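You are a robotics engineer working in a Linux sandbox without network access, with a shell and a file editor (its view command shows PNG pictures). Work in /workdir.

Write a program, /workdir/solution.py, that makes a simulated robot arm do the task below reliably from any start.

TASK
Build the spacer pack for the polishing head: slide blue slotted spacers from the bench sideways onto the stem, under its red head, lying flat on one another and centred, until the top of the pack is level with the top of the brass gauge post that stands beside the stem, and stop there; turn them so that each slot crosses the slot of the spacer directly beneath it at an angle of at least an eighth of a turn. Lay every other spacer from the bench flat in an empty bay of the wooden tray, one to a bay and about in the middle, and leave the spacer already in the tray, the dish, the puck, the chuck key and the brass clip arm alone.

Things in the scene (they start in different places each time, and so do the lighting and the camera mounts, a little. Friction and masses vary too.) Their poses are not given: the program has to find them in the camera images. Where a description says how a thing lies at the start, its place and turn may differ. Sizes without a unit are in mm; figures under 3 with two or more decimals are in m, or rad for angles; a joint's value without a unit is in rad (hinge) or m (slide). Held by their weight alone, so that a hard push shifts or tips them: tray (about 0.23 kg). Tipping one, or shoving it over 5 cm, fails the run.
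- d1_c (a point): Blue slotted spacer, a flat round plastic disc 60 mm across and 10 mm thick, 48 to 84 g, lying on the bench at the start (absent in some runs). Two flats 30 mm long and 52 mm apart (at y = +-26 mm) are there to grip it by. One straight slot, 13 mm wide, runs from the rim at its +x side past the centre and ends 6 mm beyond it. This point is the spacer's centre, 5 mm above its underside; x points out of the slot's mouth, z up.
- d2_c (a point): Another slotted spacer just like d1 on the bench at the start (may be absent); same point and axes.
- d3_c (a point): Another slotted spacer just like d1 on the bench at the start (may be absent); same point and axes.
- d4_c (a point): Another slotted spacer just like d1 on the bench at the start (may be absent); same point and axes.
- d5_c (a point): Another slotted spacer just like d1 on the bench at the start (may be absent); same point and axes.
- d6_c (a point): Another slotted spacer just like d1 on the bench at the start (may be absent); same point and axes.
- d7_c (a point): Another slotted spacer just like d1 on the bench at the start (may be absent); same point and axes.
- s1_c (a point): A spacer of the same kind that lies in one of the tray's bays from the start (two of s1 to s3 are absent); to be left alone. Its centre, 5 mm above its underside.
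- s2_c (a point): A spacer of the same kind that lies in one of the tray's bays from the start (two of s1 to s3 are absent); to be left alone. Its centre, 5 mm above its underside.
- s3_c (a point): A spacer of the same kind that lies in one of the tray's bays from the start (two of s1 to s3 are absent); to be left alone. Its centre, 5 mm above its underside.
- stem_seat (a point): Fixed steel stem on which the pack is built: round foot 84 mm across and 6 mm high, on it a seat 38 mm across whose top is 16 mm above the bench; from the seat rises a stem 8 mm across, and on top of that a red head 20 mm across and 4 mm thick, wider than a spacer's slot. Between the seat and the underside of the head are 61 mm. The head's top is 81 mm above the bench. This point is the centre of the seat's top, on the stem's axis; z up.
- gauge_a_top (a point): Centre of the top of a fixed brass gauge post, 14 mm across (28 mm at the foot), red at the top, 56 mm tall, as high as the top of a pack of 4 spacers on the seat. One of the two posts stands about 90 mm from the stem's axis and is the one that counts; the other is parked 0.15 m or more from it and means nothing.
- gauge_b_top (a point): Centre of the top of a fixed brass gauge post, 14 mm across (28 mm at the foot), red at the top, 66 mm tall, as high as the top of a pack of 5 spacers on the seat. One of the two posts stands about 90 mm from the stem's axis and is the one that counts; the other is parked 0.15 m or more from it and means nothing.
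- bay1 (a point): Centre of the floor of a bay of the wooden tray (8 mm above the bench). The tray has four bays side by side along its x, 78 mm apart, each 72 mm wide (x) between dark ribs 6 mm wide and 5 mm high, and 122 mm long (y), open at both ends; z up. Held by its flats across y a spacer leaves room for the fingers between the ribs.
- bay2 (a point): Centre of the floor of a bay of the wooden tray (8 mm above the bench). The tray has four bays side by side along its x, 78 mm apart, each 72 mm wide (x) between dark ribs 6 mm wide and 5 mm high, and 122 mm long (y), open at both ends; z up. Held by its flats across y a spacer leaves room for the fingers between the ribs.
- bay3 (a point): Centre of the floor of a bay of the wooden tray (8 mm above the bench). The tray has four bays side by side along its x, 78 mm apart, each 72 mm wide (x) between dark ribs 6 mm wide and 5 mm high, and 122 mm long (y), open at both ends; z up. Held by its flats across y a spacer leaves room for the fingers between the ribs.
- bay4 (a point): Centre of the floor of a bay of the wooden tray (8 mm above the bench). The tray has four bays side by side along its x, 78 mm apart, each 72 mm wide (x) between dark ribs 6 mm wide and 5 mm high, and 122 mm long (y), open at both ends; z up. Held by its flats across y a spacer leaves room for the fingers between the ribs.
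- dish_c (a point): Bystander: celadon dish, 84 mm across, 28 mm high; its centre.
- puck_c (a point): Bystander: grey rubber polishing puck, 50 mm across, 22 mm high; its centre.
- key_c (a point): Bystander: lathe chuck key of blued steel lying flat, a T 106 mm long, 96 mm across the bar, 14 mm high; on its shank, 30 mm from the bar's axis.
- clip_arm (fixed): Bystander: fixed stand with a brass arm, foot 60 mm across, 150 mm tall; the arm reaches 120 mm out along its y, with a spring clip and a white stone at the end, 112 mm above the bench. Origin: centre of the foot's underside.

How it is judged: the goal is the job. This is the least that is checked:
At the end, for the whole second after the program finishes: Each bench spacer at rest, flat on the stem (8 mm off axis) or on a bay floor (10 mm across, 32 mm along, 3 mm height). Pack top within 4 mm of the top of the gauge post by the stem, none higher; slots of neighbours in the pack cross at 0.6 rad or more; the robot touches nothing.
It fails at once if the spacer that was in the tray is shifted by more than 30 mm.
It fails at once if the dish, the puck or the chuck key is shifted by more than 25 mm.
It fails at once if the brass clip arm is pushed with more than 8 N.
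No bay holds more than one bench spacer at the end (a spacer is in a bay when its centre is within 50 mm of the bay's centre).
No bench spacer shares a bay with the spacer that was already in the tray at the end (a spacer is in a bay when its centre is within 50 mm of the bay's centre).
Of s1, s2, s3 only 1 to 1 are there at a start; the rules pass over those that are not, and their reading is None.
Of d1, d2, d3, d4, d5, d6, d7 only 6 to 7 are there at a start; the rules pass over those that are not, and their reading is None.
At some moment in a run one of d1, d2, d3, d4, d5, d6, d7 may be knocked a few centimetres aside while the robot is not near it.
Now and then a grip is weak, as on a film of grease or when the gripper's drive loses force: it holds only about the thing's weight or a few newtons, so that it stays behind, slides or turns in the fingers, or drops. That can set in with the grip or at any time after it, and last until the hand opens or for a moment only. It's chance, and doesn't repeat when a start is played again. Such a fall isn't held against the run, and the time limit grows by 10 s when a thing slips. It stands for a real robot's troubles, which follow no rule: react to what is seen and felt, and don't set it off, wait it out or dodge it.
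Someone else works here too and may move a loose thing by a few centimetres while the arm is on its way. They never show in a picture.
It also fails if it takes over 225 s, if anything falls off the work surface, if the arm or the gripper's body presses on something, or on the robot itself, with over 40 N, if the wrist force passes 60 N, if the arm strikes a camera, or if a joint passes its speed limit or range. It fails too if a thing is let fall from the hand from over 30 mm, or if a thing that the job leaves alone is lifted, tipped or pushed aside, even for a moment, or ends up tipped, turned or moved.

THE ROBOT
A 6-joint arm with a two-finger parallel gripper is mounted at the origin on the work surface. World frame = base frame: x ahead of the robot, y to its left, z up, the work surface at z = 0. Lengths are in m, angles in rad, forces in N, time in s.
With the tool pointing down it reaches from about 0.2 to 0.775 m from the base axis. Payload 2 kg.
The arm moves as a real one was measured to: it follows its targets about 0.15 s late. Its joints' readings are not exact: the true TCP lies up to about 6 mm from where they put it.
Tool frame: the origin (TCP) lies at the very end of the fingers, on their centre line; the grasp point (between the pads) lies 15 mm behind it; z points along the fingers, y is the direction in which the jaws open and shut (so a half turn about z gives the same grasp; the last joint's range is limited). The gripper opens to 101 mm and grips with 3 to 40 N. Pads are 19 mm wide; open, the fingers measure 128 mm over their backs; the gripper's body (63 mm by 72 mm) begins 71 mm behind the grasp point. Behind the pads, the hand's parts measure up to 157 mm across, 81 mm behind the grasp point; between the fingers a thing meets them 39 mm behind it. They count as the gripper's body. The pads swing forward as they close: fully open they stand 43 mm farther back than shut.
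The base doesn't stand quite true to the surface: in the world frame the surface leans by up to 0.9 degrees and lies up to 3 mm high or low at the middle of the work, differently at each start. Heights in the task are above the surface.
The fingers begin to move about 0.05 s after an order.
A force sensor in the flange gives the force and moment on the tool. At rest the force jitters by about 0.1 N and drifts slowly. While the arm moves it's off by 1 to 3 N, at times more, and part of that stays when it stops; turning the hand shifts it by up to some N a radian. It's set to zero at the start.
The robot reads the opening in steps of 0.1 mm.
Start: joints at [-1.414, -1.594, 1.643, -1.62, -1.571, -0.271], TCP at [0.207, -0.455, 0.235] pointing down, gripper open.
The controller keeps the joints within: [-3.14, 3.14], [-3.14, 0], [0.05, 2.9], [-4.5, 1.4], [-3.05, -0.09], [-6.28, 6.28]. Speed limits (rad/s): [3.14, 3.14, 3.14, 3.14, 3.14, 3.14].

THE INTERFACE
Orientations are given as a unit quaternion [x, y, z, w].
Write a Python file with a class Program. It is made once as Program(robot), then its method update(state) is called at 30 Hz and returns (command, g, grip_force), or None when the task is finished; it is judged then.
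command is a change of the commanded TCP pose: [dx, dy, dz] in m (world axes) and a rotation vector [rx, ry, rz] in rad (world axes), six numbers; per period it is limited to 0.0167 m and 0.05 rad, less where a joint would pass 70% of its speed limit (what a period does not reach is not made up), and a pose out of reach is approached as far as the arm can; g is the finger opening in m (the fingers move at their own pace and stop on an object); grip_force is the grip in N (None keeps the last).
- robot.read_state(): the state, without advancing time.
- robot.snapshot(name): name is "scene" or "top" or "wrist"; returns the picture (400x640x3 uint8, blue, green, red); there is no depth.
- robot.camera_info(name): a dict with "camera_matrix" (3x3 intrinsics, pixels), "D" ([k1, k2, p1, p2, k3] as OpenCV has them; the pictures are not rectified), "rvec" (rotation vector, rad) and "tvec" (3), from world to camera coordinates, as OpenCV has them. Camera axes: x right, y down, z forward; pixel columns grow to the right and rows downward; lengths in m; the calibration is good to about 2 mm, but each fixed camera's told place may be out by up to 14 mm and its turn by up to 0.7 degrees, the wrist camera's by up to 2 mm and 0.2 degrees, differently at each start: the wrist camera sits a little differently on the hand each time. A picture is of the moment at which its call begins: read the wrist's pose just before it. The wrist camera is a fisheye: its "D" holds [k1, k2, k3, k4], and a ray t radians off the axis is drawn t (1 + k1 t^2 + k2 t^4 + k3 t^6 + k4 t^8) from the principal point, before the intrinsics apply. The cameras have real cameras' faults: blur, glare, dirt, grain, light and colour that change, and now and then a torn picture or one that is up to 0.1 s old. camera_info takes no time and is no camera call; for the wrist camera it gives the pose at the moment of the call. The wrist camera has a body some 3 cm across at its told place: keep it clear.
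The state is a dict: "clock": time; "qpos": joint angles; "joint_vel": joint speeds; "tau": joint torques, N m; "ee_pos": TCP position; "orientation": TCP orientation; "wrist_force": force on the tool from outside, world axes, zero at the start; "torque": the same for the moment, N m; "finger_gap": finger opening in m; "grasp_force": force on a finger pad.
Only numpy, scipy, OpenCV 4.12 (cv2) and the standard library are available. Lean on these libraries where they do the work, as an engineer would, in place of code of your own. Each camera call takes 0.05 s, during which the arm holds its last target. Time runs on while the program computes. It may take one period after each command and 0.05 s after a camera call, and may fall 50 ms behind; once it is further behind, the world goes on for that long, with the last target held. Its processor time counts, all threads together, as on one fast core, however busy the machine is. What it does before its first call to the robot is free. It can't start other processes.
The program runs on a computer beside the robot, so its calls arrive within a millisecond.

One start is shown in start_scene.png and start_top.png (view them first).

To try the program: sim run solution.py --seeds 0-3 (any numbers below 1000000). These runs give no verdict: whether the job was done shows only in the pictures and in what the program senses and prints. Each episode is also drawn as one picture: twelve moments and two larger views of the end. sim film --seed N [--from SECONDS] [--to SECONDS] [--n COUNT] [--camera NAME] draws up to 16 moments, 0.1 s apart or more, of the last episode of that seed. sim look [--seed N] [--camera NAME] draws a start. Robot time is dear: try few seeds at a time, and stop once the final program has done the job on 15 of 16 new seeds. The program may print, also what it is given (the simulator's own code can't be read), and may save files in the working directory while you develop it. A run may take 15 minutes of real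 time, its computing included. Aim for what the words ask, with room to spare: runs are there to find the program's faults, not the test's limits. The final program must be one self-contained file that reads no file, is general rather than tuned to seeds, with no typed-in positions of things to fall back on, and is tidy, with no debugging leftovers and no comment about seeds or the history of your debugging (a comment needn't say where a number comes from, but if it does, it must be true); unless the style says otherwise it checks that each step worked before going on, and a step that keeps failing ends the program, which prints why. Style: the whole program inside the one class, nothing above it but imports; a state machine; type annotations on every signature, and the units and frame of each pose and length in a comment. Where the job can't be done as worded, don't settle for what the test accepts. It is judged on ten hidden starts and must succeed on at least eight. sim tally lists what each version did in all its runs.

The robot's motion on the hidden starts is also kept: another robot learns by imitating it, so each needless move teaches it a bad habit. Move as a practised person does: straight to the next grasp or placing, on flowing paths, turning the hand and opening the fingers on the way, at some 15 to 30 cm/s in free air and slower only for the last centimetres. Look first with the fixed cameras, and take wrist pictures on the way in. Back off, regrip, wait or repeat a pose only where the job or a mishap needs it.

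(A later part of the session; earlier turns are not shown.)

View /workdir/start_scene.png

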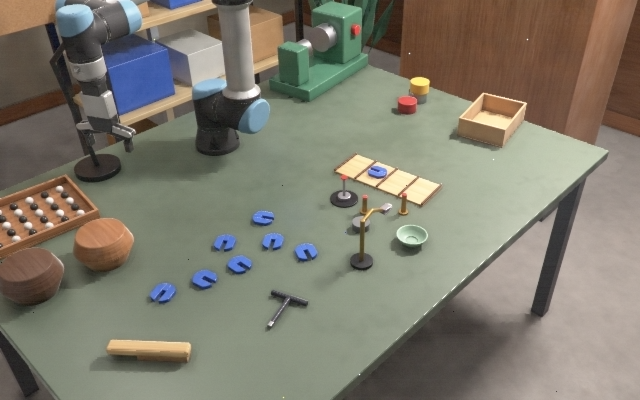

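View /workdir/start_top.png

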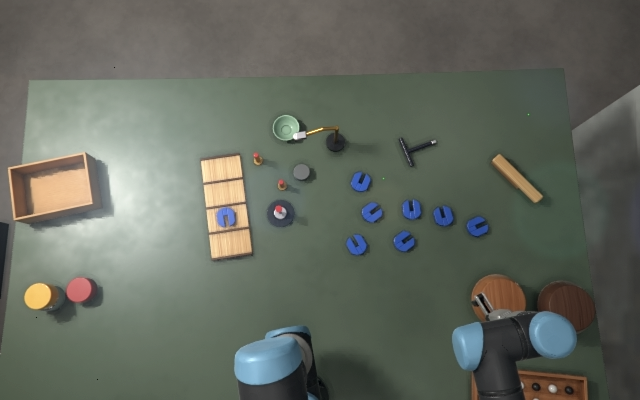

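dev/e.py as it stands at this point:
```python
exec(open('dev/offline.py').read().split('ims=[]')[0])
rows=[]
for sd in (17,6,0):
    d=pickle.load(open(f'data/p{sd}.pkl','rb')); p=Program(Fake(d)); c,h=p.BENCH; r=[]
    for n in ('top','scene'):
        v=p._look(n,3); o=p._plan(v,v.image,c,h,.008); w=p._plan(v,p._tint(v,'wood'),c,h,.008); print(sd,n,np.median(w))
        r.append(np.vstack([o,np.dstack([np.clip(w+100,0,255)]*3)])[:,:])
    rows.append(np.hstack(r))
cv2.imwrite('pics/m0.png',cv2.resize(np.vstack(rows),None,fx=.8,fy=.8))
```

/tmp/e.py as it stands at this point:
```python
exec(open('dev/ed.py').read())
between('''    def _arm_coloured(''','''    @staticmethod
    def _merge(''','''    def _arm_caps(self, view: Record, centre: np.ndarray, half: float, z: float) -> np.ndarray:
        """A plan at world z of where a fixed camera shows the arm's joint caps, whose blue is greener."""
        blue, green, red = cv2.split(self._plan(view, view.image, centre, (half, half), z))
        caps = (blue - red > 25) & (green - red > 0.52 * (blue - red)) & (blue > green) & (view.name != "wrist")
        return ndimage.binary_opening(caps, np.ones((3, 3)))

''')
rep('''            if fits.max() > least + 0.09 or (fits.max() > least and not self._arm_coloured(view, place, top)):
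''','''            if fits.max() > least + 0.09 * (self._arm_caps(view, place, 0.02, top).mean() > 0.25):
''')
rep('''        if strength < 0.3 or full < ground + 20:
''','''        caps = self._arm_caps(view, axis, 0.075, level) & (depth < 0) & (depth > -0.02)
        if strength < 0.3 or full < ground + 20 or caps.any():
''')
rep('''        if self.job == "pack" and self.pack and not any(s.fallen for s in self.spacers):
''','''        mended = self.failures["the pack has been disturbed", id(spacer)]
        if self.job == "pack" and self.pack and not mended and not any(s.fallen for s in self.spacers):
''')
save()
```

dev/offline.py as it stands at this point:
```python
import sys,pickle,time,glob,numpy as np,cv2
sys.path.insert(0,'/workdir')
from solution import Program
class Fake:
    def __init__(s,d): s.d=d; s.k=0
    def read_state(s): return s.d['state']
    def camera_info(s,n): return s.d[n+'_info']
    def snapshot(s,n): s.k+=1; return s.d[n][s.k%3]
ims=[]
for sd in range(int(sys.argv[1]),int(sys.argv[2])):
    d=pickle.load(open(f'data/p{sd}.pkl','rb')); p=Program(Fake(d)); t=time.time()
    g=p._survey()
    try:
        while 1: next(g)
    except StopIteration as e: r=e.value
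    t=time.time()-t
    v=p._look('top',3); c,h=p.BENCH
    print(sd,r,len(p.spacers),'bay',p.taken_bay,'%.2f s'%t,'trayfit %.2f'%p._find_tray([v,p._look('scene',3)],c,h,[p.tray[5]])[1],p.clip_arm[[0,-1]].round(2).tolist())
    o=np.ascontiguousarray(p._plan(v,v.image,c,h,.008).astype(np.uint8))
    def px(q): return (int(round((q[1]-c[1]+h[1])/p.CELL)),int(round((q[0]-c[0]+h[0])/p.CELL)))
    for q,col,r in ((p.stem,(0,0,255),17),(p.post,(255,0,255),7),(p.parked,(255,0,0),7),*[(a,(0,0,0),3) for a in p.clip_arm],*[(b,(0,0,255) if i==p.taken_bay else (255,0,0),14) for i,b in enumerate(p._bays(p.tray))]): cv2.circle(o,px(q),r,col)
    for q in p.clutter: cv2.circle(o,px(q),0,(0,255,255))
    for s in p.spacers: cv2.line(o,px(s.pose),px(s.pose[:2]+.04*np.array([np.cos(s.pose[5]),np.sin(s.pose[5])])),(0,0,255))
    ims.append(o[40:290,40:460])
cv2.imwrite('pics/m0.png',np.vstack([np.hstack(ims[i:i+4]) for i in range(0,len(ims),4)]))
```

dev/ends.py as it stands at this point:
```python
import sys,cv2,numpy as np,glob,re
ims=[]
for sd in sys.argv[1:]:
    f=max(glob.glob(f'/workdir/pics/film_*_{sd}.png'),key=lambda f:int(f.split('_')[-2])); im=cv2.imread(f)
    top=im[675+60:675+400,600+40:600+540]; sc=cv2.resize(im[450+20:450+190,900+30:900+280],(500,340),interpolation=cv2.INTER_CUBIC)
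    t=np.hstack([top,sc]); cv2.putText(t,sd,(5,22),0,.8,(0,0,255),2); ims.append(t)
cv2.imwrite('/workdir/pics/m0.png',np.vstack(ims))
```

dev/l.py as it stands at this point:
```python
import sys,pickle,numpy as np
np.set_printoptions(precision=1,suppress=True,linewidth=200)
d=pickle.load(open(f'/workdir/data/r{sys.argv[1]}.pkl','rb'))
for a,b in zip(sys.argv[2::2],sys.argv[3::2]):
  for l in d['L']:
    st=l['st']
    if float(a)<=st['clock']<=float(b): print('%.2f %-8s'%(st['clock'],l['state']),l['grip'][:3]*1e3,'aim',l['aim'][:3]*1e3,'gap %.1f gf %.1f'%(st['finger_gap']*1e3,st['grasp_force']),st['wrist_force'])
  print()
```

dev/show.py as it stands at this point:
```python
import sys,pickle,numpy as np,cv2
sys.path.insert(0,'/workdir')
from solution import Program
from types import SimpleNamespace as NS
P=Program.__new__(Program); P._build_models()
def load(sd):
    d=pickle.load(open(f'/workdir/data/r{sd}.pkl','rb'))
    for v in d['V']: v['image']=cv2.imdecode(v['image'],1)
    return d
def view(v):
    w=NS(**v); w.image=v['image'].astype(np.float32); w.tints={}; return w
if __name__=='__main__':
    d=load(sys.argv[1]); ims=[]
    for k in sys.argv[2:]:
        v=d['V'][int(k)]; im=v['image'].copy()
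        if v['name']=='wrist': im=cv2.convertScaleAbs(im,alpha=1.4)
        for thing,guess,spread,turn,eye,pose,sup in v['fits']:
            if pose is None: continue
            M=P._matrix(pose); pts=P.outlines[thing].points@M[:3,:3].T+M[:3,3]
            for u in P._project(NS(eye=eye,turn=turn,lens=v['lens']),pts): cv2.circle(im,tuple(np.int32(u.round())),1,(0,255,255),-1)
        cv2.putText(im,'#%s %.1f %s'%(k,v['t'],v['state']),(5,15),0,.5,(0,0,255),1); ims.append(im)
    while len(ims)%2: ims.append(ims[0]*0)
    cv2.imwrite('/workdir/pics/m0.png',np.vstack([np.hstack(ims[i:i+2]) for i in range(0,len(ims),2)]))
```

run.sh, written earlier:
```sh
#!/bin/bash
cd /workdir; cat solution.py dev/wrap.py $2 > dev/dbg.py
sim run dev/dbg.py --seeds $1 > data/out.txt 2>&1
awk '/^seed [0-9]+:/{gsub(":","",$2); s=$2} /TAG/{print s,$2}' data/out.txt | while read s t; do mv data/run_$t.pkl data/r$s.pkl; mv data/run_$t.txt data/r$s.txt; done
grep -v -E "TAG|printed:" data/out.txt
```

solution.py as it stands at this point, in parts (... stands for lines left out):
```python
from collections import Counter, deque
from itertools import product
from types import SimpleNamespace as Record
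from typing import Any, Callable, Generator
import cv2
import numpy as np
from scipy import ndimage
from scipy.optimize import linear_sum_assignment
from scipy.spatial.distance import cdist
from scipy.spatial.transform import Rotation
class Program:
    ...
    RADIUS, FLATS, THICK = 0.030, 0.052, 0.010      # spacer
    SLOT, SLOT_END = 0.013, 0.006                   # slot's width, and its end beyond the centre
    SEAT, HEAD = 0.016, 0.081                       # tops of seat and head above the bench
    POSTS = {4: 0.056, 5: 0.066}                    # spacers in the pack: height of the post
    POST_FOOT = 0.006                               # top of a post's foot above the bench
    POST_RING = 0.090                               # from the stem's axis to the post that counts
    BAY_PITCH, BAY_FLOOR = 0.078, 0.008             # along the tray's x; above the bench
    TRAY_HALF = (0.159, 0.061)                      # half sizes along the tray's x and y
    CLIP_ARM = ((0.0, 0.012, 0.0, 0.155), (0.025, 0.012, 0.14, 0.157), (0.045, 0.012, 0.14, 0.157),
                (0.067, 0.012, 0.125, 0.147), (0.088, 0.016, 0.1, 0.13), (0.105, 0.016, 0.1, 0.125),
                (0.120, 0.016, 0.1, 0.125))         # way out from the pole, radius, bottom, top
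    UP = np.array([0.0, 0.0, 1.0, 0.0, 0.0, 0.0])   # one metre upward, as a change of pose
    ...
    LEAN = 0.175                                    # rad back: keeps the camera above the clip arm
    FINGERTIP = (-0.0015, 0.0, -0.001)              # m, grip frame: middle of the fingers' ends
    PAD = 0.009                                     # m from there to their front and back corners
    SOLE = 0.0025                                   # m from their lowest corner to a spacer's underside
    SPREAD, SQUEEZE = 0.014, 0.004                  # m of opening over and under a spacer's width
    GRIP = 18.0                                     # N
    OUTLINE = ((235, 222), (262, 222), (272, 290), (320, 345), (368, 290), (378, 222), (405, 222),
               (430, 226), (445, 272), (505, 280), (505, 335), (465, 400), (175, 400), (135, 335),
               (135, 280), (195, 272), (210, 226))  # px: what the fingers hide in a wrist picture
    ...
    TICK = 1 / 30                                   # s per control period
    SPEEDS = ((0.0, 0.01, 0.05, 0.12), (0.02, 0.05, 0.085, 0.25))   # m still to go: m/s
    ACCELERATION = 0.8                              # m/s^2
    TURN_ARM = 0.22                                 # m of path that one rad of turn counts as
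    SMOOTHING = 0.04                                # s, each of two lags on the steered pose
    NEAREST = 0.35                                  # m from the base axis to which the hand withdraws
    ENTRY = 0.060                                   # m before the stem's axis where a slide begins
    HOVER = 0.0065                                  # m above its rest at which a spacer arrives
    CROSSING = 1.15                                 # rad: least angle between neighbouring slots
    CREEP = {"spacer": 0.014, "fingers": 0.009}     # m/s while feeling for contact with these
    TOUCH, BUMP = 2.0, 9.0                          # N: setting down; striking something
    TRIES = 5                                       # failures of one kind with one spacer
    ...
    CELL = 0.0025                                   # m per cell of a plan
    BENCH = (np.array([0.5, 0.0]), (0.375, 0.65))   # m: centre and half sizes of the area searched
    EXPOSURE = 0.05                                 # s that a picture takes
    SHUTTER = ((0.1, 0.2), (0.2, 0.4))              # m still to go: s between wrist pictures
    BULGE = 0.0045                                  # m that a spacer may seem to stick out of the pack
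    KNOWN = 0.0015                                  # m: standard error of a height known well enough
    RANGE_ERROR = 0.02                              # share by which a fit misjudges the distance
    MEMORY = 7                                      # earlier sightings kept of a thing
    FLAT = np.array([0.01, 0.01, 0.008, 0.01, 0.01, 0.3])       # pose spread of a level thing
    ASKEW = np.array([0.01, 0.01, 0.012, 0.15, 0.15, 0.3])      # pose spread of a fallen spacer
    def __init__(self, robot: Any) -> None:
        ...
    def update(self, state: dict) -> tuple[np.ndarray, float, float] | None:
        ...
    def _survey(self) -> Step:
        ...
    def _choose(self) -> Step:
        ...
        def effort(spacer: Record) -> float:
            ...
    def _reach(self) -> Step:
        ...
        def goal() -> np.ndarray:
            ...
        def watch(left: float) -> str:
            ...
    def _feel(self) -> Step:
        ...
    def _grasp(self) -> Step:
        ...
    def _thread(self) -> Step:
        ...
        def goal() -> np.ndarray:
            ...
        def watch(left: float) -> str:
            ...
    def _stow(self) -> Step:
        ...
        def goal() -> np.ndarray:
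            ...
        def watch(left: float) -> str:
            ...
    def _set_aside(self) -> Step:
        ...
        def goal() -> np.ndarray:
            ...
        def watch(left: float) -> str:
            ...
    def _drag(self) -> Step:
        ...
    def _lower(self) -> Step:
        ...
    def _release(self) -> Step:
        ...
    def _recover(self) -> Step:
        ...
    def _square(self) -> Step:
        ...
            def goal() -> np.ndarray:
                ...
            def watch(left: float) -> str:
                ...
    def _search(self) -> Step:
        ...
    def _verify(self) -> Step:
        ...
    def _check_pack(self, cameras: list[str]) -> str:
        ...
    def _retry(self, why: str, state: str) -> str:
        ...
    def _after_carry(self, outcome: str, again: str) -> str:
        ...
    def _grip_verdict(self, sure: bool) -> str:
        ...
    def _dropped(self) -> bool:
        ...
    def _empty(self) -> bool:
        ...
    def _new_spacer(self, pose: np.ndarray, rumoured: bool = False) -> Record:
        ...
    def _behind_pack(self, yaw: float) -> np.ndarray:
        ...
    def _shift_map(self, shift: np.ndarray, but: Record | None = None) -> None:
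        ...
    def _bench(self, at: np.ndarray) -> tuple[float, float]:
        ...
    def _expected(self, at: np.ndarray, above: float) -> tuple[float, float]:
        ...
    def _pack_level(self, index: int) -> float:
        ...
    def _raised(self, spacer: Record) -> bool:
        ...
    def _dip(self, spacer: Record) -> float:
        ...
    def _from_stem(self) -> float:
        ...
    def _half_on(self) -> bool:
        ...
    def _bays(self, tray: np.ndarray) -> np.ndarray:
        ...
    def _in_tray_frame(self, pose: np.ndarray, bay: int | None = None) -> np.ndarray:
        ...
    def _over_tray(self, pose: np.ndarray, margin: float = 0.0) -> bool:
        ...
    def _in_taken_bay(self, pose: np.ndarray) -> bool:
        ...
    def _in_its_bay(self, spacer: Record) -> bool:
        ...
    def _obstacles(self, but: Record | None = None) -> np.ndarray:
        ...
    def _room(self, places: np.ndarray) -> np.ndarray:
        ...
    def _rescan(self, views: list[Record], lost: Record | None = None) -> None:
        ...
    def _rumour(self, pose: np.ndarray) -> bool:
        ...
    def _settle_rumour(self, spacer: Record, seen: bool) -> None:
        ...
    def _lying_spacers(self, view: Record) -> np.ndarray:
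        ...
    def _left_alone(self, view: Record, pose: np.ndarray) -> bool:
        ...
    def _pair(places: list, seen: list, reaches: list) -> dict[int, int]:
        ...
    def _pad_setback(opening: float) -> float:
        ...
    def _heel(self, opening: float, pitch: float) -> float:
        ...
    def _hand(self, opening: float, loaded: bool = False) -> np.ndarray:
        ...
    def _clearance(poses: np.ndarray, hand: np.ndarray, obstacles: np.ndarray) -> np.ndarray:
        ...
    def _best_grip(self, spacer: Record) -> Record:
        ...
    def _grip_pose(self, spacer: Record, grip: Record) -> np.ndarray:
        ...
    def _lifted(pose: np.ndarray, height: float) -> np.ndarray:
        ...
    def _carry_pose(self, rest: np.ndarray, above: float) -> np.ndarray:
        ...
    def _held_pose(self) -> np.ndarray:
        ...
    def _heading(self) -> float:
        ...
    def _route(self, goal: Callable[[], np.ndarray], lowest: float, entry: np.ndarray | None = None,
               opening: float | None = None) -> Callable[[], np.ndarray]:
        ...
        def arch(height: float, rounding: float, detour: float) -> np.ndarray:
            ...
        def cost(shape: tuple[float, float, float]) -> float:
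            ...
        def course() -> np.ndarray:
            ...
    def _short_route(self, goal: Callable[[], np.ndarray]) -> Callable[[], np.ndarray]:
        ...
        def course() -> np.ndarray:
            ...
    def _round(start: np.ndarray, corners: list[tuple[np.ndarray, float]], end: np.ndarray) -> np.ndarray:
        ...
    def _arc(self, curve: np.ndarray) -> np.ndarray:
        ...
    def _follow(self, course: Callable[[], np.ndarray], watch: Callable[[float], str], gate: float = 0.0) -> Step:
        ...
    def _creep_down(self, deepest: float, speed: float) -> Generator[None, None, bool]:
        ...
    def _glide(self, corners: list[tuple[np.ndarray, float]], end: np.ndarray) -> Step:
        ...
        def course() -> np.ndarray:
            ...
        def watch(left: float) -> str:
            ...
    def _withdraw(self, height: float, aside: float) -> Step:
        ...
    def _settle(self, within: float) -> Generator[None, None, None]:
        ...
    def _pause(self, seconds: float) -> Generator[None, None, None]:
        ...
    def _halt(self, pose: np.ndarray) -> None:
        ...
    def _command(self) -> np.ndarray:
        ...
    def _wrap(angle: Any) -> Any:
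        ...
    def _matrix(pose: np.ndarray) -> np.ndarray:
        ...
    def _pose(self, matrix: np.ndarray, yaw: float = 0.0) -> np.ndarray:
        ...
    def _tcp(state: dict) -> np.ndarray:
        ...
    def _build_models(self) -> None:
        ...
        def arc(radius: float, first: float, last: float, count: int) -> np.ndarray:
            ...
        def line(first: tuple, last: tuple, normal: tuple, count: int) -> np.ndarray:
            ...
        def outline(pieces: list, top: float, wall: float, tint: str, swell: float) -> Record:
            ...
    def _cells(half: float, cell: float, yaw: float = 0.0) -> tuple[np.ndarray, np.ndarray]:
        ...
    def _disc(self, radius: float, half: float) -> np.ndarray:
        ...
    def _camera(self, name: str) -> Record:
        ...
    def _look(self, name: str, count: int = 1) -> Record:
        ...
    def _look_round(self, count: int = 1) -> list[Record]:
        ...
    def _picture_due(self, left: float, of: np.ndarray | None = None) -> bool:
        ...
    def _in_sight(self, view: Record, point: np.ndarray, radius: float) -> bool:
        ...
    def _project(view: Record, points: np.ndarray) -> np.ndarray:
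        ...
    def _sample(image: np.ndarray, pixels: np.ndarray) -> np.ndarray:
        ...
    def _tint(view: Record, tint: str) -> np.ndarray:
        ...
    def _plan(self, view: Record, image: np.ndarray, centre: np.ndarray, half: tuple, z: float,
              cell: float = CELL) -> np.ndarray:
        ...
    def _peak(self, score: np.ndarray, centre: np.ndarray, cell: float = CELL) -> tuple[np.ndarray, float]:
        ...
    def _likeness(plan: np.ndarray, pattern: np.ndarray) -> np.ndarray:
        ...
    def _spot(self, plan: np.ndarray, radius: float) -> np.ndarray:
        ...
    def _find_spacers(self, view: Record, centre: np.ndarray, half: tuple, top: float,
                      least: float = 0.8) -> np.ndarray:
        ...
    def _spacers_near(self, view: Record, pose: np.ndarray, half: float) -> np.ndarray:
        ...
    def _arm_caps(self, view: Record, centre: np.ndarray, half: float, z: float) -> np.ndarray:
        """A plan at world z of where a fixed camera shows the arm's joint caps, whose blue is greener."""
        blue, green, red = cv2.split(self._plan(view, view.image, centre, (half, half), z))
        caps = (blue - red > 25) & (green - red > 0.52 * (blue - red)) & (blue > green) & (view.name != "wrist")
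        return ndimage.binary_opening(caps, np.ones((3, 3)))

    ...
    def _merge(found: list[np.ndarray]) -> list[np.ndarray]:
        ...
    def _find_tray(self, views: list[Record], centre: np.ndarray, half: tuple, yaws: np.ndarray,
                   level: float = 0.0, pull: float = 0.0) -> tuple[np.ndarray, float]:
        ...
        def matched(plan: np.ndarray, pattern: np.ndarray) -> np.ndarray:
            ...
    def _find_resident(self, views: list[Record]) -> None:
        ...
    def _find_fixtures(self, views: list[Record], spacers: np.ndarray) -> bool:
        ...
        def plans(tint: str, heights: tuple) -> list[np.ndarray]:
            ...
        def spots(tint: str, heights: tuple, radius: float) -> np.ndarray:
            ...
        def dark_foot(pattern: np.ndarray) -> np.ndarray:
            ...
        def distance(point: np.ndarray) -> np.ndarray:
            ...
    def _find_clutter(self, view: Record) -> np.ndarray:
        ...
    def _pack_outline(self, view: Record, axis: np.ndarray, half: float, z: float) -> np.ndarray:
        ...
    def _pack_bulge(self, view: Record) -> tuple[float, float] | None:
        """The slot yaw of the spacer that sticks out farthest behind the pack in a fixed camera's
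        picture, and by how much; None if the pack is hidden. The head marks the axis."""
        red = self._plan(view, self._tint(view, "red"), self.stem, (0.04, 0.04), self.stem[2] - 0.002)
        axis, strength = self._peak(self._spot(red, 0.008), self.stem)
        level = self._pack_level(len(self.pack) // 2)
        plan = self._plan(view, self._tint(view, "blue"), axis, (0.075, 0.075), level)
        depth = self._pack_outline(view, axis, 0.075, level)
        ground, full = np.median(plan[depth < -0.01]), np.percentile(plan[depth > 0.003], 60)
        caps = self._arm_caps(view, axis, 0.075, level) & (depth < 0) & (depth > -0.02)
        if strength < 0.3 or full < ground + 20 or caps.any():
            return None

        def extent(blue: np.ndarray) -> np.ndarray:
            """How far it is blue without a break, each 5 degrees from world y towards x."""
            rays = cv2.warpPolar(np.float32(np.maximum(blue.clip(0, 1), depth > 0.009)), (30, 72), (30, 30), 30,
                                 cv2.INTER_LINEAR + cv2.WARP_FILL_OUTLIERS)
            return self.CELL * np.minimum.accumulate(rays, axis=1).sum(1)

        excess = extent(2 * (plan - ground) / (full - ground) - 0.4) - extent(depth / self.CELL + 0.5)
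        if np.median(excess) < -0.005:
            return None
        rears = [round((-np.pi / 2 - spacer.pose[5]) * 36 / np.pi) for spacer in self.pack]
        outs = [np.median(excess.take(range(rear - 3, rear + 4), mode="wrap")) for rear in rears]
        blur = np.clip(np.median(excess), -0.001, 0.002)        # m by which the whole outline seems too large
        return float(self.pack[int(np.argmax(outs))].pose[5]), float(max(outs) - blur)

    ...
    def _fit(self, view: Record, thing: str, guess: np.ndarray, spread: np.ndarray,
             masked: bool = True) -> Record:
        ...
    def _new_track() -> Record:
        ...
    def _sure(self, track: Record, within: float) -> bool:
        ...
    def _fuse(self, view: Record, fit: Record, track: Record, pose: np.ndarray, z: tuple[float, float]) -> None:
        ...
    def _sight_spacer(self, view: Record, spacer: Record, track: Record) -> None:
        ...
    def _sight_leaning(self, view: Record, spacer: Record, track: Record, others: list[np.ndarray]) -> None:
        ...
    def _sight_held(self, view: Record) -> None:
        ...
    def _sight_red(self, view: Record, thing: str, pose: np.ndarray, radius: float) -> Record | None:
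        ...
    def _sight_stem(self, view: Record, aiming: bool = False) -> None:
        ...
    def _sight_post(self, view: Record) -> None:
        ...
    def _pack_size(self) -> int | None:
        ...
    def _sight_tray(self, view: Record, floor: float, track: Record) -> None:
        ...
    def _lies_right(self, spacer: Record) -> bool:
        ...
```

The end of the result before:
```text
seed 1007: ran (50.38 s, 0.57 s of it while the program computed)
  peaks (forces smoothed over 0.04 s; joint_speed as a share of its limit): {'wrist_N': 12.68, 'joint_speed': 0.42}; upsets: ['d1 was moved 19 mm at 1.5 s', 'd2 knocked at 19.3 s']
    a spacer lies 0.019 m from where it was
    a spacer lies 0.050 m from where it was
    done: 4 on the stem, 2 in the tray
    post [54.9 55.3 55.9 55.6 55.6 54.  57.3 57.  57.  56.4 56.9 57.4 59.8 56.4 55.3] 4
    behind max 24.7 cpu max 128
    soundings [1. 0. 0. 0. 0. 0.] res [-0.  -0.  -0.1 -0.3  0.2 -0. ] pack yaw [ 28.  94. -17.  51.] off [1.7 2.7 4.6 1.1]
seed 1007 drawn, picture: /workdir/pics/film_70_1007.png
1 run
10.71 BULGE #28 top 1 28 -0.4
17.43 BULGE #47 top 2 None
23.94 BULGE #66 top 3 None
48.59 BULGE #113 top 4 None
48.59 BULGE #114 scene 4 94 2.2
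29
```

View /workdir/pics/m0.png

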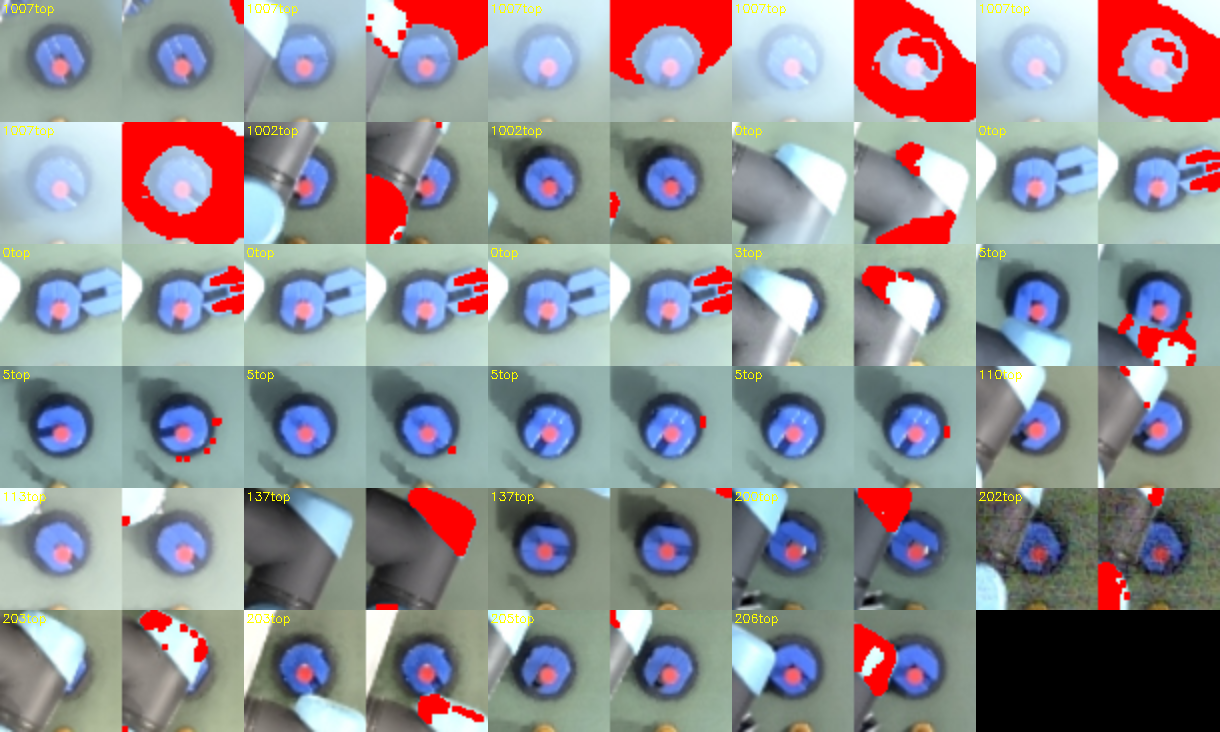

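```bash
cd /workdir && cat > /tmp/e.py <<'EOF'
exec(open('dev/ed.py').read())
rep('or caps.any():','or caps.sum() > 15:')
rep('''"""A plan at world z of where a fixed camera shows the arm's joint caps, whose blue is greener."""''','''"""A plan at world z of where a fixed camera shows a greener blue: the arm's joint caps, or glare."""''')
save()
EOF
python3 /tmp/e.py; python3 dev/offline.py 0 24 2>&1 | tail -26; sim run solution.py --seeds 1008-1011 && python3 dev/ends.py 1008 1009 1010 1011
```

View /workdir/pics/m0.png

```text
0 choose 7 bay 2 0.91 s trayfit 1.23 [[0.76, -0.04], [0.74, 0.08]]
1 choose 6 bay 0 0.84 s trayfit 1.83 [[0.72, -0.1], [0.71, 0.02]]
2 choose 6 bay 0 0.86 s trayfit 1.12 [[0.69, -0.18], [0.72, -0.06]]
3 choose 6 bay 1 0.91 s trayfit 1.44 [[0.7, -0.11], [0.69, 0.01]]
4 choose 7 bay 1 0.88 s trayfit 1.56 [[0.68, -0.04], [0.67, 0.08]]
5 choose 6 bay 1 0.84 s trayfit 1.43 [[0.73, -0.12], [0.7, -0.0]]
6 choose 7 bay 0 0.83 s trayfit 1.38 [[0.69, -0.25], [0.68, -0.13]]
7 choose 6 bay 0 0.75 s trayfit 1.67 [[0.74, -0.16], [0.71, -0.04]]
8 choose 6 bay 2 0.88 s trayfit 1.45 [[0.75, -0.09], [0.76, 0.03]]
9 choose 6 bay 1 0.81 s trayfit 1.34 [[0.68, -0.15], [0.68, -0.03]]
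10 choose 6 bay 1 0.89 s trayfit 1.44 [[0.65, -0.14], [0.64, -0.02]]
0.0 s: the fixed cameras do not show the same spacers
Traceback (most recent call last):
  File "/workdir/dev/offline.py", line 18, in <module>
    print(sd,r,len(p.spacers),'bay',p.taken_bay,'%.2f s'%t,'trayfit %.2f'%p._find_tray([v,p._look('scene',3)],c,h,[p.tray[5]])[1],p.clip_arm[[0,-1]].round(2).tolist())
                                                                                                                                  ~~~~~~~~~~^^^^^^^^
IndexError: index 0 is out of bounds for axis 0 with size 0
seed 1008: ran (57.95 s, 0.42 s of it while the program computed)
  peaks (forces smoothed over 0.04 s; joint_speed as a share of its limit): {'wrist_N': 12.64, 'joint_speed': 0.52}; upsets: ['d1 was moved 19 mm at 1.5 s', 'd4 knocked at 14.5 s']
  printed:
    11.4 s: the pack has been disturbed
    a spacer lies 0.040 m from where it was
    done: 4 on the stem, 2 in the tray
seed 1009: ran (59.75 s, 0.32 s of it while the program computed)
  peaks (forces smoothed over 0.04 s; joint_speed as a share of its limit): {'wrist_N': 12.69, 'joint_speed': 0.42}; upsets: ['d1 was moved 32 mm at 1.4 s', 'd1 knocked at 15.4 s']
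  printed:
    3.5 s: the fingers caught nothing
    a spacer lies 0.031 m from where it was
    5.4 s: the spacer has moved
    7.1 s: the fingers caught nothing
    a spacer lies 0.058 m from where it was
    done: 5 on the stem, 1 in the tray
seed 1010: ran (64.55 s, 0.4 s of it while the program computed)
  peaks (forces smoothed over 0.04 s; joint_speed as a share of its limit): {'wrist_N': 11.05, 'joint_speed': 0.4}; upsets: ['d6 knocked at 25.9 s']
  printed:
    26.9 s: the spacer has moved
    done: 5 on the stem, 2 in the tray
seed 1011: ran (62.95 s, 0.32 s of it while the program computed)
  peaks (forces smoothed over 0.04 s; joint_speed as a share of its limit): {'wrist_N': 12.89, 'joint_speed': 0.5}; upsets: ['d1 was moved 32 mm at 2.0 s', 'd2 knocked at 7.0 s']
  printed:
    a spacer lies 0.032 m from where it was
    a spacer lies 0.071 m from where it was
    done: 4 on the stem, 3 in the tray
seed 1008 drawn, picture: /workdir/pics/film_74_1008.png
seed 1009 drawn, picture: /workdir/pics/film_74_1009.png
seed 1010 drawn, picture: /workdir/pics/film_74_1010.png
seed 1011 drawn, picture: /workdir/pics/film_74_1011.png
4 run
```

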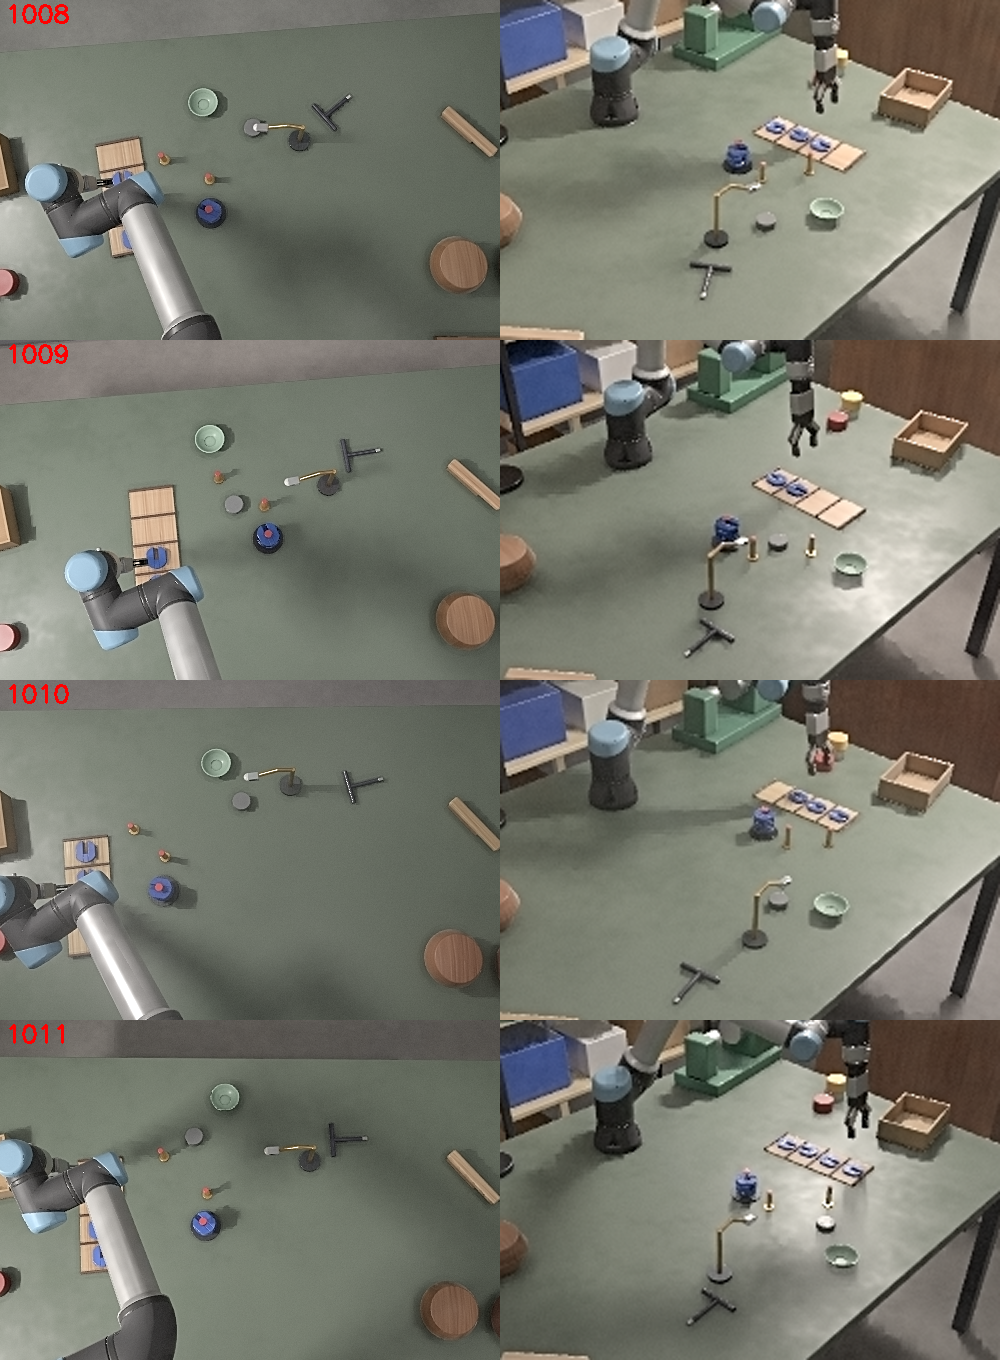

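```bash
cd /workdir && cat > dev/short.py <<'EOF'

_Dbg=Program
class Program(_Dbg):
    def _command(s):
        if s.now['clock']>12.2: raise RuntimeError('stop')
        return super()._command()
EOF
dev/run.sh 1008,1009 dev/short.py | grep -E "^seed| s: "; grep -E "BULGE|LIES" data/r1008.txt; awk '$1<8' data/r1009.txt | grep -vE "post|foot|head" | cut -c1-130; python3 dev/l.py 1009 2.6 3.5 | cut -c1-110
```

```text
seed 1008: ran (13.62 s, 0.4 s of it while the program computed)
    11.5 s: the pack has been disturbed
seed 1009: ran (13.62 s, 0.38 s of it while the program computed)
    3.6 s: the fingers caught nothing
    5.6 s: the spacer has moved
    7.2 s: the fingers caught nothing
seed 1008 drawn, picture: /workdir/pics/film_76_1008.png
seed 1009 drawn, picture: /workdir/pics/film_76_1009.png
9.42 LIES True pack off 0.9 [462.0 71.3 24.6 0.0 0.0 -11.0]
11.52 BULGE #29 top 1 -11 6.9
11.52 BULGE #30 top 1 -11 4.8
0.03    tray top [538.6 226.6 8.0 0.0 0.0 0.0] 1.67
0.03    tray top [537.7 228.3 8.0 0.0 0.0 0.0] 1.80
0.03 == choose aim [208.1 -456.4 244.0 0.0 10.0 -65.5] err [0.0 0.0 -0.0 -0.0 0.0 0.0] grip None held None gap 100.8 gf 0.0 graspe
0.03 == reach aim [208.1 -456.4 244.0 0.0 10.0 -65.5] err [0.0 0.0 -0.0 -0.0 0.0 0.0] grip None held None gap 100.8 gf 0.0 grasped
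0.03    fit #2 spacer [340.2 -335.2 2.0 -0.0 -0.3 -59.9] sup 0.86 shown 1.00
0.03       fused [339.8 -336.3 4.0 -0.0 -0.3 -59.9] False zprior 5.0 6.0
1.13    fit #3 spacer [340.3 -335.4 2.7 -0.2 -0.2 -59.3] sup 0.82 shown 1.00
1.13       fused [340.0 -335.8 3.3 -0.1 -0.2 -59.6] True zprior 5.0 6.0
1.48    fit #4 spacer [340.8 -335.5 2.6 -0.2 -0.2 -59.9] sup 0.88 shown 1.00
1.48       fused [340.4 -335.7 2.8 -0.2 -0.2 -59.7] True zprior 5.0 6.0
1.73    fit #5 spacer [341.0 -335.5 2.4 -0.1 -0.1 -59.3] sup 0.92 shown 0.88
1.73       fused [340.7 -335.6 2.6 -0.1 -0.2 -59.6] True zprior 5.0 6.0
1.95    fit #6 spacer [341.2 -335.6 1.7 -0.1 -0.1 -58.8] sup 1.00 shown 1.00
1.95       fused [340.9 -335.7 2.4 -0.1 -0.2 -59.4] True zprior 5.0 6.0
2.17    fit #7 spacer [341.3 -335.7 2.2 -0.1 0.0 -59.5] sup 1.00 shown 1.00
2.17       fused [341.2 -335.5 1.9 -0.1 -0.2 -59.4] True zprior 5.0 6.0
2.38    fit #8 spacer [341.4 -335.7 2.2 -0.1 0.1 -59.2] sup 1.00 shown 1.00
2.38       fused [341.3 -335.5 1.8 -0.1 -0.1 -59.4] True zprior 5.0 6.0
2.60    fit #9 spacer [341.5 -335.6 2.0 0.0 -0.0 -59.4] sup 1.00 shown 1.00
2.60       fused [341.3 -335.5 1.7 -0.1 -0.1 -59.4] True zprior 5.0 6.0
2.82    fit #10 spacer [341.4 -335.6 2.1 0.0 0.1 -59.2] sup 1.00 shown 0.91
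2.82       fused [341.4 -335.6 1.9 -0.1 -0.1 -59.3] True zprior 5.0 6.0
3.00 == feel aim [341.4 -335.6 2.0 0.0 -0.0 -59.3] err [-0.0 0.0 5.5 -0.0 0.0 -0.1] grip 0 held None gap 66.0 gf 0.0 grasped {}
3.10 == grasp aim [341.4 -335.6 12.0 0.0 -0.0 -59.3] err [0.1 -0.1 -7.6 0.0 -0.0 -0.0] grip 0 held None gap 66.1 gf 6.3 grasped {}
3.63 RETRY the fingers caught nothing recover
3.63 ->  recover
3.63 == recover aim [341.4 -335.6 12.0 0.0 -0.0 -59.3] err [0.0 -0.0 -0.0 -0.0 -0.0 0.0] grip 0 held None gap 48.0 gf 0.0 grasped 
4.07 == choose aim [341.4 -335.6 12.0 0.0 -0.0 -59.3] err [0.0 -0.0 -0.0 -0.0 0.0 0.0] grip 0 held None gap 66.0 gf 0.0 grasped {}
4.07 == reach aim [341.4 -335.6 12.0 0.0 -0.0 -59.3] err [0.0 -0.0 -0.0 -0.0 0.0 0.0] grip 0 held None gap 66.0 gf 0.0 grasped {}
5.57    fit #13 spacer [400.4 -307.5 4.5 0.1 0.1 -68.1] sup 0.95 shown 0.87
5.57       fused [399.0 -309.4 11.6 0.0 0.0 -68.0] False zprior 11.6 0.2
5.57 RETRY the spacer has moved reach
5.57 == reach aim [382.9 -313.9 86.9 0.0 0.0 -127.1] err [-7.8 -4.1 -0.0 -0.0 0.1 12.8] grip 0 held None gap 66.0 gf 0.0 grasped {
5.78    fit #14 spacer [400.3 -307.2 4.4 0.1 0.3 -68.6] sup 1.00 shown 0.94
5.78       fused [398.8 -308.9 11.6 0.0 0.3 -68.5] False zprior 11.6 0.2
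6.00    fit #15 spacer [400.4 -307.2 4.4 0.1 0.2 -68.9] sup 1.00 shown 1.00
6.00       fused [399.0 -308.9 11.6 0.1 0.2 -68.7] True zprior 11.6 0.2
6.22    fit #16 spacer [400.9 -306.8 0.8 0.1 0.1 -68.6] sup 1.00 shown 1.00
6.22       fused [399.0 -309.1 11.5 0.1 0.2 -68.7] True zprior 11.6 0.2
6.43    fit #17 spacer [400.4 -307.3 2.4 0.2 0.1 -68.4] sup 1.00 shown 0.88
6.43       fused [399.0 -309.3 11.5 0.1 0.1 -68.6] True zprior 11.6 0.2
6.78 == grasp aim [399.0 -309.3 8.9 0.0 0.0 -123.6] err [0.0 0.0 6.3 -0.0 -0.0 -0.0] grip 32 held None gap 74.0 gf 0.0 grasped {}
7.25 RETRY the fingers caught nothing recover
7.25 ->  recover
7.25 == recover aim [399.0 -309.3 8.9 0.0 0.0 -123.6] err [-0.0 0.0 0.0 -0.0 0.0 0.0] grip 32 held None gap 56.1 gf 0.2 grasped {}
7.65 == choose aim [399.0 -309.3 8.9 0.0 0.0 -123.6] err [0.0 0.0 -0.0 -0.0 0.0 0.0] grip 32 held None gap 66.0 gf 0.0 grasped {}
7.65 == reach aim [399.0 -309.3 8.9 0.0 0.0 -123.6] err [0.0 0.0 -0.0 -0.0 0.0 0.0] grip 32 held None gap 66.0 gf 0.0 grasped {}
2.60 reach    [ 341.2 -335.6   29.2] aim [ 341.3 -335.5   12.2] gap 66.0 gf 0.0 [0.7 0.8 0.1]
2.68 reach    [ 341.2 -335.5   23.9] aim [ 341.3 -335.5   10.5] gap 66.0 gf 0.0 [ 0.3  0.  -0. ]
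2.72 reach    [ 341.2 -335.5   22.2] aim [ 341.3 -335.5    8.9] gap 66.0 gf 0.0 [0.8 0.9 0.8]
2.75 reach    [ 341.3 -335.6   20.2] aim [ 341.3 -335.5    7.5] gap 66.0 gf 0.0 [0.4 0.3 0.6]
2.78 reach    [ 341.3 -335.6   18. ] aim [ 341.3 -335.5    6.3] gap 66.0 gf 0.0 [0.3 0.2 0.3]
2.82 reach    [ 341.3 -335.6   16. ] aim [ 341.3 -335.5    3.5] gap 66.0 gf 0.0 [-0.2  0.2  0.6]
2.90 reach    [ 341.3 -335.5   11.7] aim [ 341.4 -335.6    2.9] gap 66.0 gf 0.0 [ 0.2  0.3 -0.3]
2.93 reach    [ 341.3 -335.5   10.4] aim [ 341.4 -335.6    2.2] gap 66.0 gf 0.0 [0.3 0.1 0.3]
2.97 reach    [ 341.3 -335.5    9. ] aim [ 341.4 -335.6    2. ] gap 66.0 gf 0.0 [ 0.5 -0.   0.5]
3.00 feel     [ 341.3 -335.5    7.5] aim [ 341.4 -335.6    1.7] gap 66.0 gf 0.0 [-0.  -0.2  0.4]
3.03 feel     [ 341.3 -335.6    6.2] aim [ 341.4 -335.6    1.4] gap 66.0 gf 0.0 [ 0.3 -0.   0.4]
3.07 feel     [ 341.3 -335.5    5.1] aim [ 341.4 -335.6    1.1] gap 66.0 gf 0.7 [0.2 0.4 1.1]
3.10 grasp    [ 341.4 -335.7    4.4] aim [ 341.4 -335.6   12. ] gap 66.1 gf 6.3 [-1.9  2.  12.5]
3.13 grasp    [ 341.7 -336.1    4.2] aim [ 341.4 -335.6   12. ] gap 66.1 gf 9.4 [-2.7  2.2 19.4]
3.17 grasp    [ 341.8 -336.3    4.3] aim [ 341.4 -335.6   12. ] gap 66.1 gf 6.0 [-0.9  0.9 10.8]
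3.20 grasp    [ 341.5 -335.9    5.4] aim [ 341.4 -335.6   12. ] gap 66.0 gf 0.0 [-0.2  1.2 -0.6]
3.23 grasp    [ 341.4 -335.6    6.9] aim [ 341.4 -335.6   12. ] gap 66.0 gf 0.0 [-0.2  1.1  0.4]
3.27 grasp    [ 341.4 -335.6    8.4] aim [ 341.4 -335.6   12. ] gap 66.0 gf 0.0 [0.6 0.4 0.3]
3.30 grasp    [ 341.4 -335.7    9.6] aim [ 341.4 -335.6   12. ] gap 66.0 gf 0.0 [0.7 0.3 0.3]
3.33 grasp    [ 341.4 -335.7   10.4] aim [ 341.4 -335.6   12. ] gap 66.0 gf 0.0 [0.4 0.4 0.1]
3.37 grasp    [ 341.4 -335.7   11. ] aim [ 341.4 -335.6   12. ] gap 66.0 gf 0.0 [0.3 0.3 0.1]
3.40 grasp    [ 341.4 -335.7   11.4] aim [ 341.4 -335.6   12. ] gap 66.0 gf 0.0 [ 0.7  0.8 -0. ]
3.43 grasp    [ 341.4 -335.6   11.6] aim [ 341.4 -335.6   12. ] gap 64.8 gf 0.0 [ 0.7  0.2 -0.2]
3.47 grasp    [ 341.4 -335.6   11.8] aim [ 341.4 -335.6   12. ] gap 60.9 gf 0.0 [ 0.5  0.3 -0.3]
3.50 grasp    [ 341.4 -335.6   11.9] aim [ 341.4 -335.6   12. ] gap 56.7 gf 0.0 [ 0.4  0.4 -0.3]
```

```bash
cd /workdir && python3 dev/show.py 1009 2 6 10 13 && python3 - <<'EOF'
import sys; sys.path.insert(0,'dev')
from show import *
a=cv2.imread('pics/m0.png')
d=load(1008); ims=[]
for k in (29,30):
    v=d['V'][k]; ims.append(P._plan(view(v),v['image'],d['stem'],(0.075,0.075),d['stem'][2]-0.06,0.0005)[:300,:300])
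d=load(1009); v=d['V'][0]; ims.append(P._plan(view(v),v['image'],np.array([.37,-.32]),(0.15,0.34),0.01,0.001)[:300,:680])
cv2.imwrite('pics/m0.png',np.vstack([a,np.hstack(ims)]))
EOF
```

View /workdir/pics/m0.png

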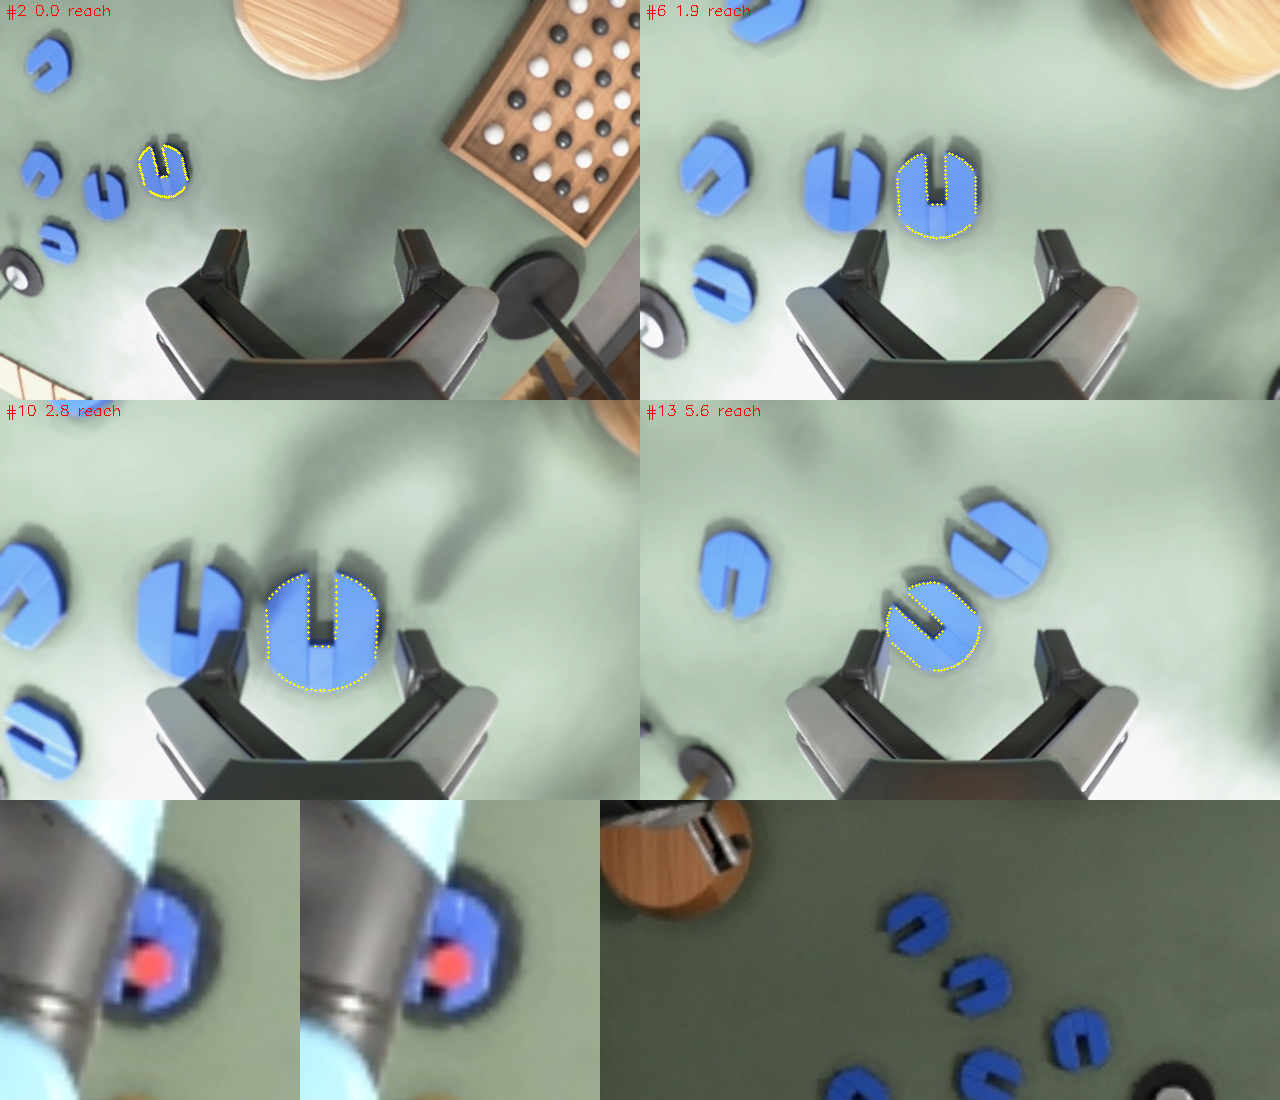

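```bash
cd /workdir && cat dev/offline.py | head -20; cat > dev/bul.py <<'EOF'
import sys,re; sys.path.insert(0,'/workdir/dev')
from show import *
for sd in sys.argv[1:]:
    d=load(sd); out=[]
    P.stem=d['stem']; P.soundings=[]; P.hues={}
    for l in open(f'data/r{sd}.txt'):
        m=re.search(r'BULGE #(\d+) (\w+) (\d) (.*)',l)
        if not m or int(m[3])>len(d['pack']): continue
        P.pack=[NS(pose=p) for p in d['pack'][:int(m[3])]]
        r=P._pack_bulge(view(d['V'][int(m[1])])); out.append('%s%s:%s>%s'%(m[2][0],m[3],m[4].split()[-1][:4],r and '%.1f'%(r[1]*1e3)))
    print(sd,' '.join(out))
EOF
python3 - <<'EOF'
import sys,pickle; sys.path.insert(0,'dev')
from show import *
import glob
d=pickle.load(open('data/p11.pkl','rb')); print(type(d), d.keys() if hasattr(d,'keys') else len(d))
EOF
```

```text
import sys,pickle,time,glob,numpy as np,cv2
sys.path.insert(0,'/workdir')
from solution import Program
class Fake:
    def __init__(s,d): s.d=d; s.k=0
    def read_state(s): return s.d['state']
    def camera_info(s,n): return s.d[n+'_info']
    def snapshot(s,n): s.k+=1; return s.d[n][s.k%3]
ims=[]
for sd in range(int(sys.argv[1]),int(sys.argv[2])):
    d=pickle.load(open(f'data/p{sd}.pkl','rb')); p=Program(Fake(d)); t=time.time()
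    g=p._survey()
    try:
        while 1: next(g)
    except StopIteration as e: r=e.value
    t=time.time()-t
    v=p._look('top',3); c,h=p.BENCH
    print(sd,r,len(p.spacers),'bay',p.taken_bay,'%.2f s'%t,'trayfit %.2f'%p._find_tray([v,p._look('scene',3)],c,h,[p.tray[5]])[1],p.clip_arm[[0,-1]].round(2).tolist())
    o=np.ascontiguousarray(p._plan(v,v.image,c,h,.008).astype(np.uint8))
    def px(q): return (int(round((q[1]-c[1]+h[1])/p.CELL)),int(round((q[0]-c[0]+h[0])/p.CELL)))
<class 'dict'> dict_keys(['state', 'scene_info', 'scene', 'top_info', 'top', 'wrist_info', 'wrist'])
```

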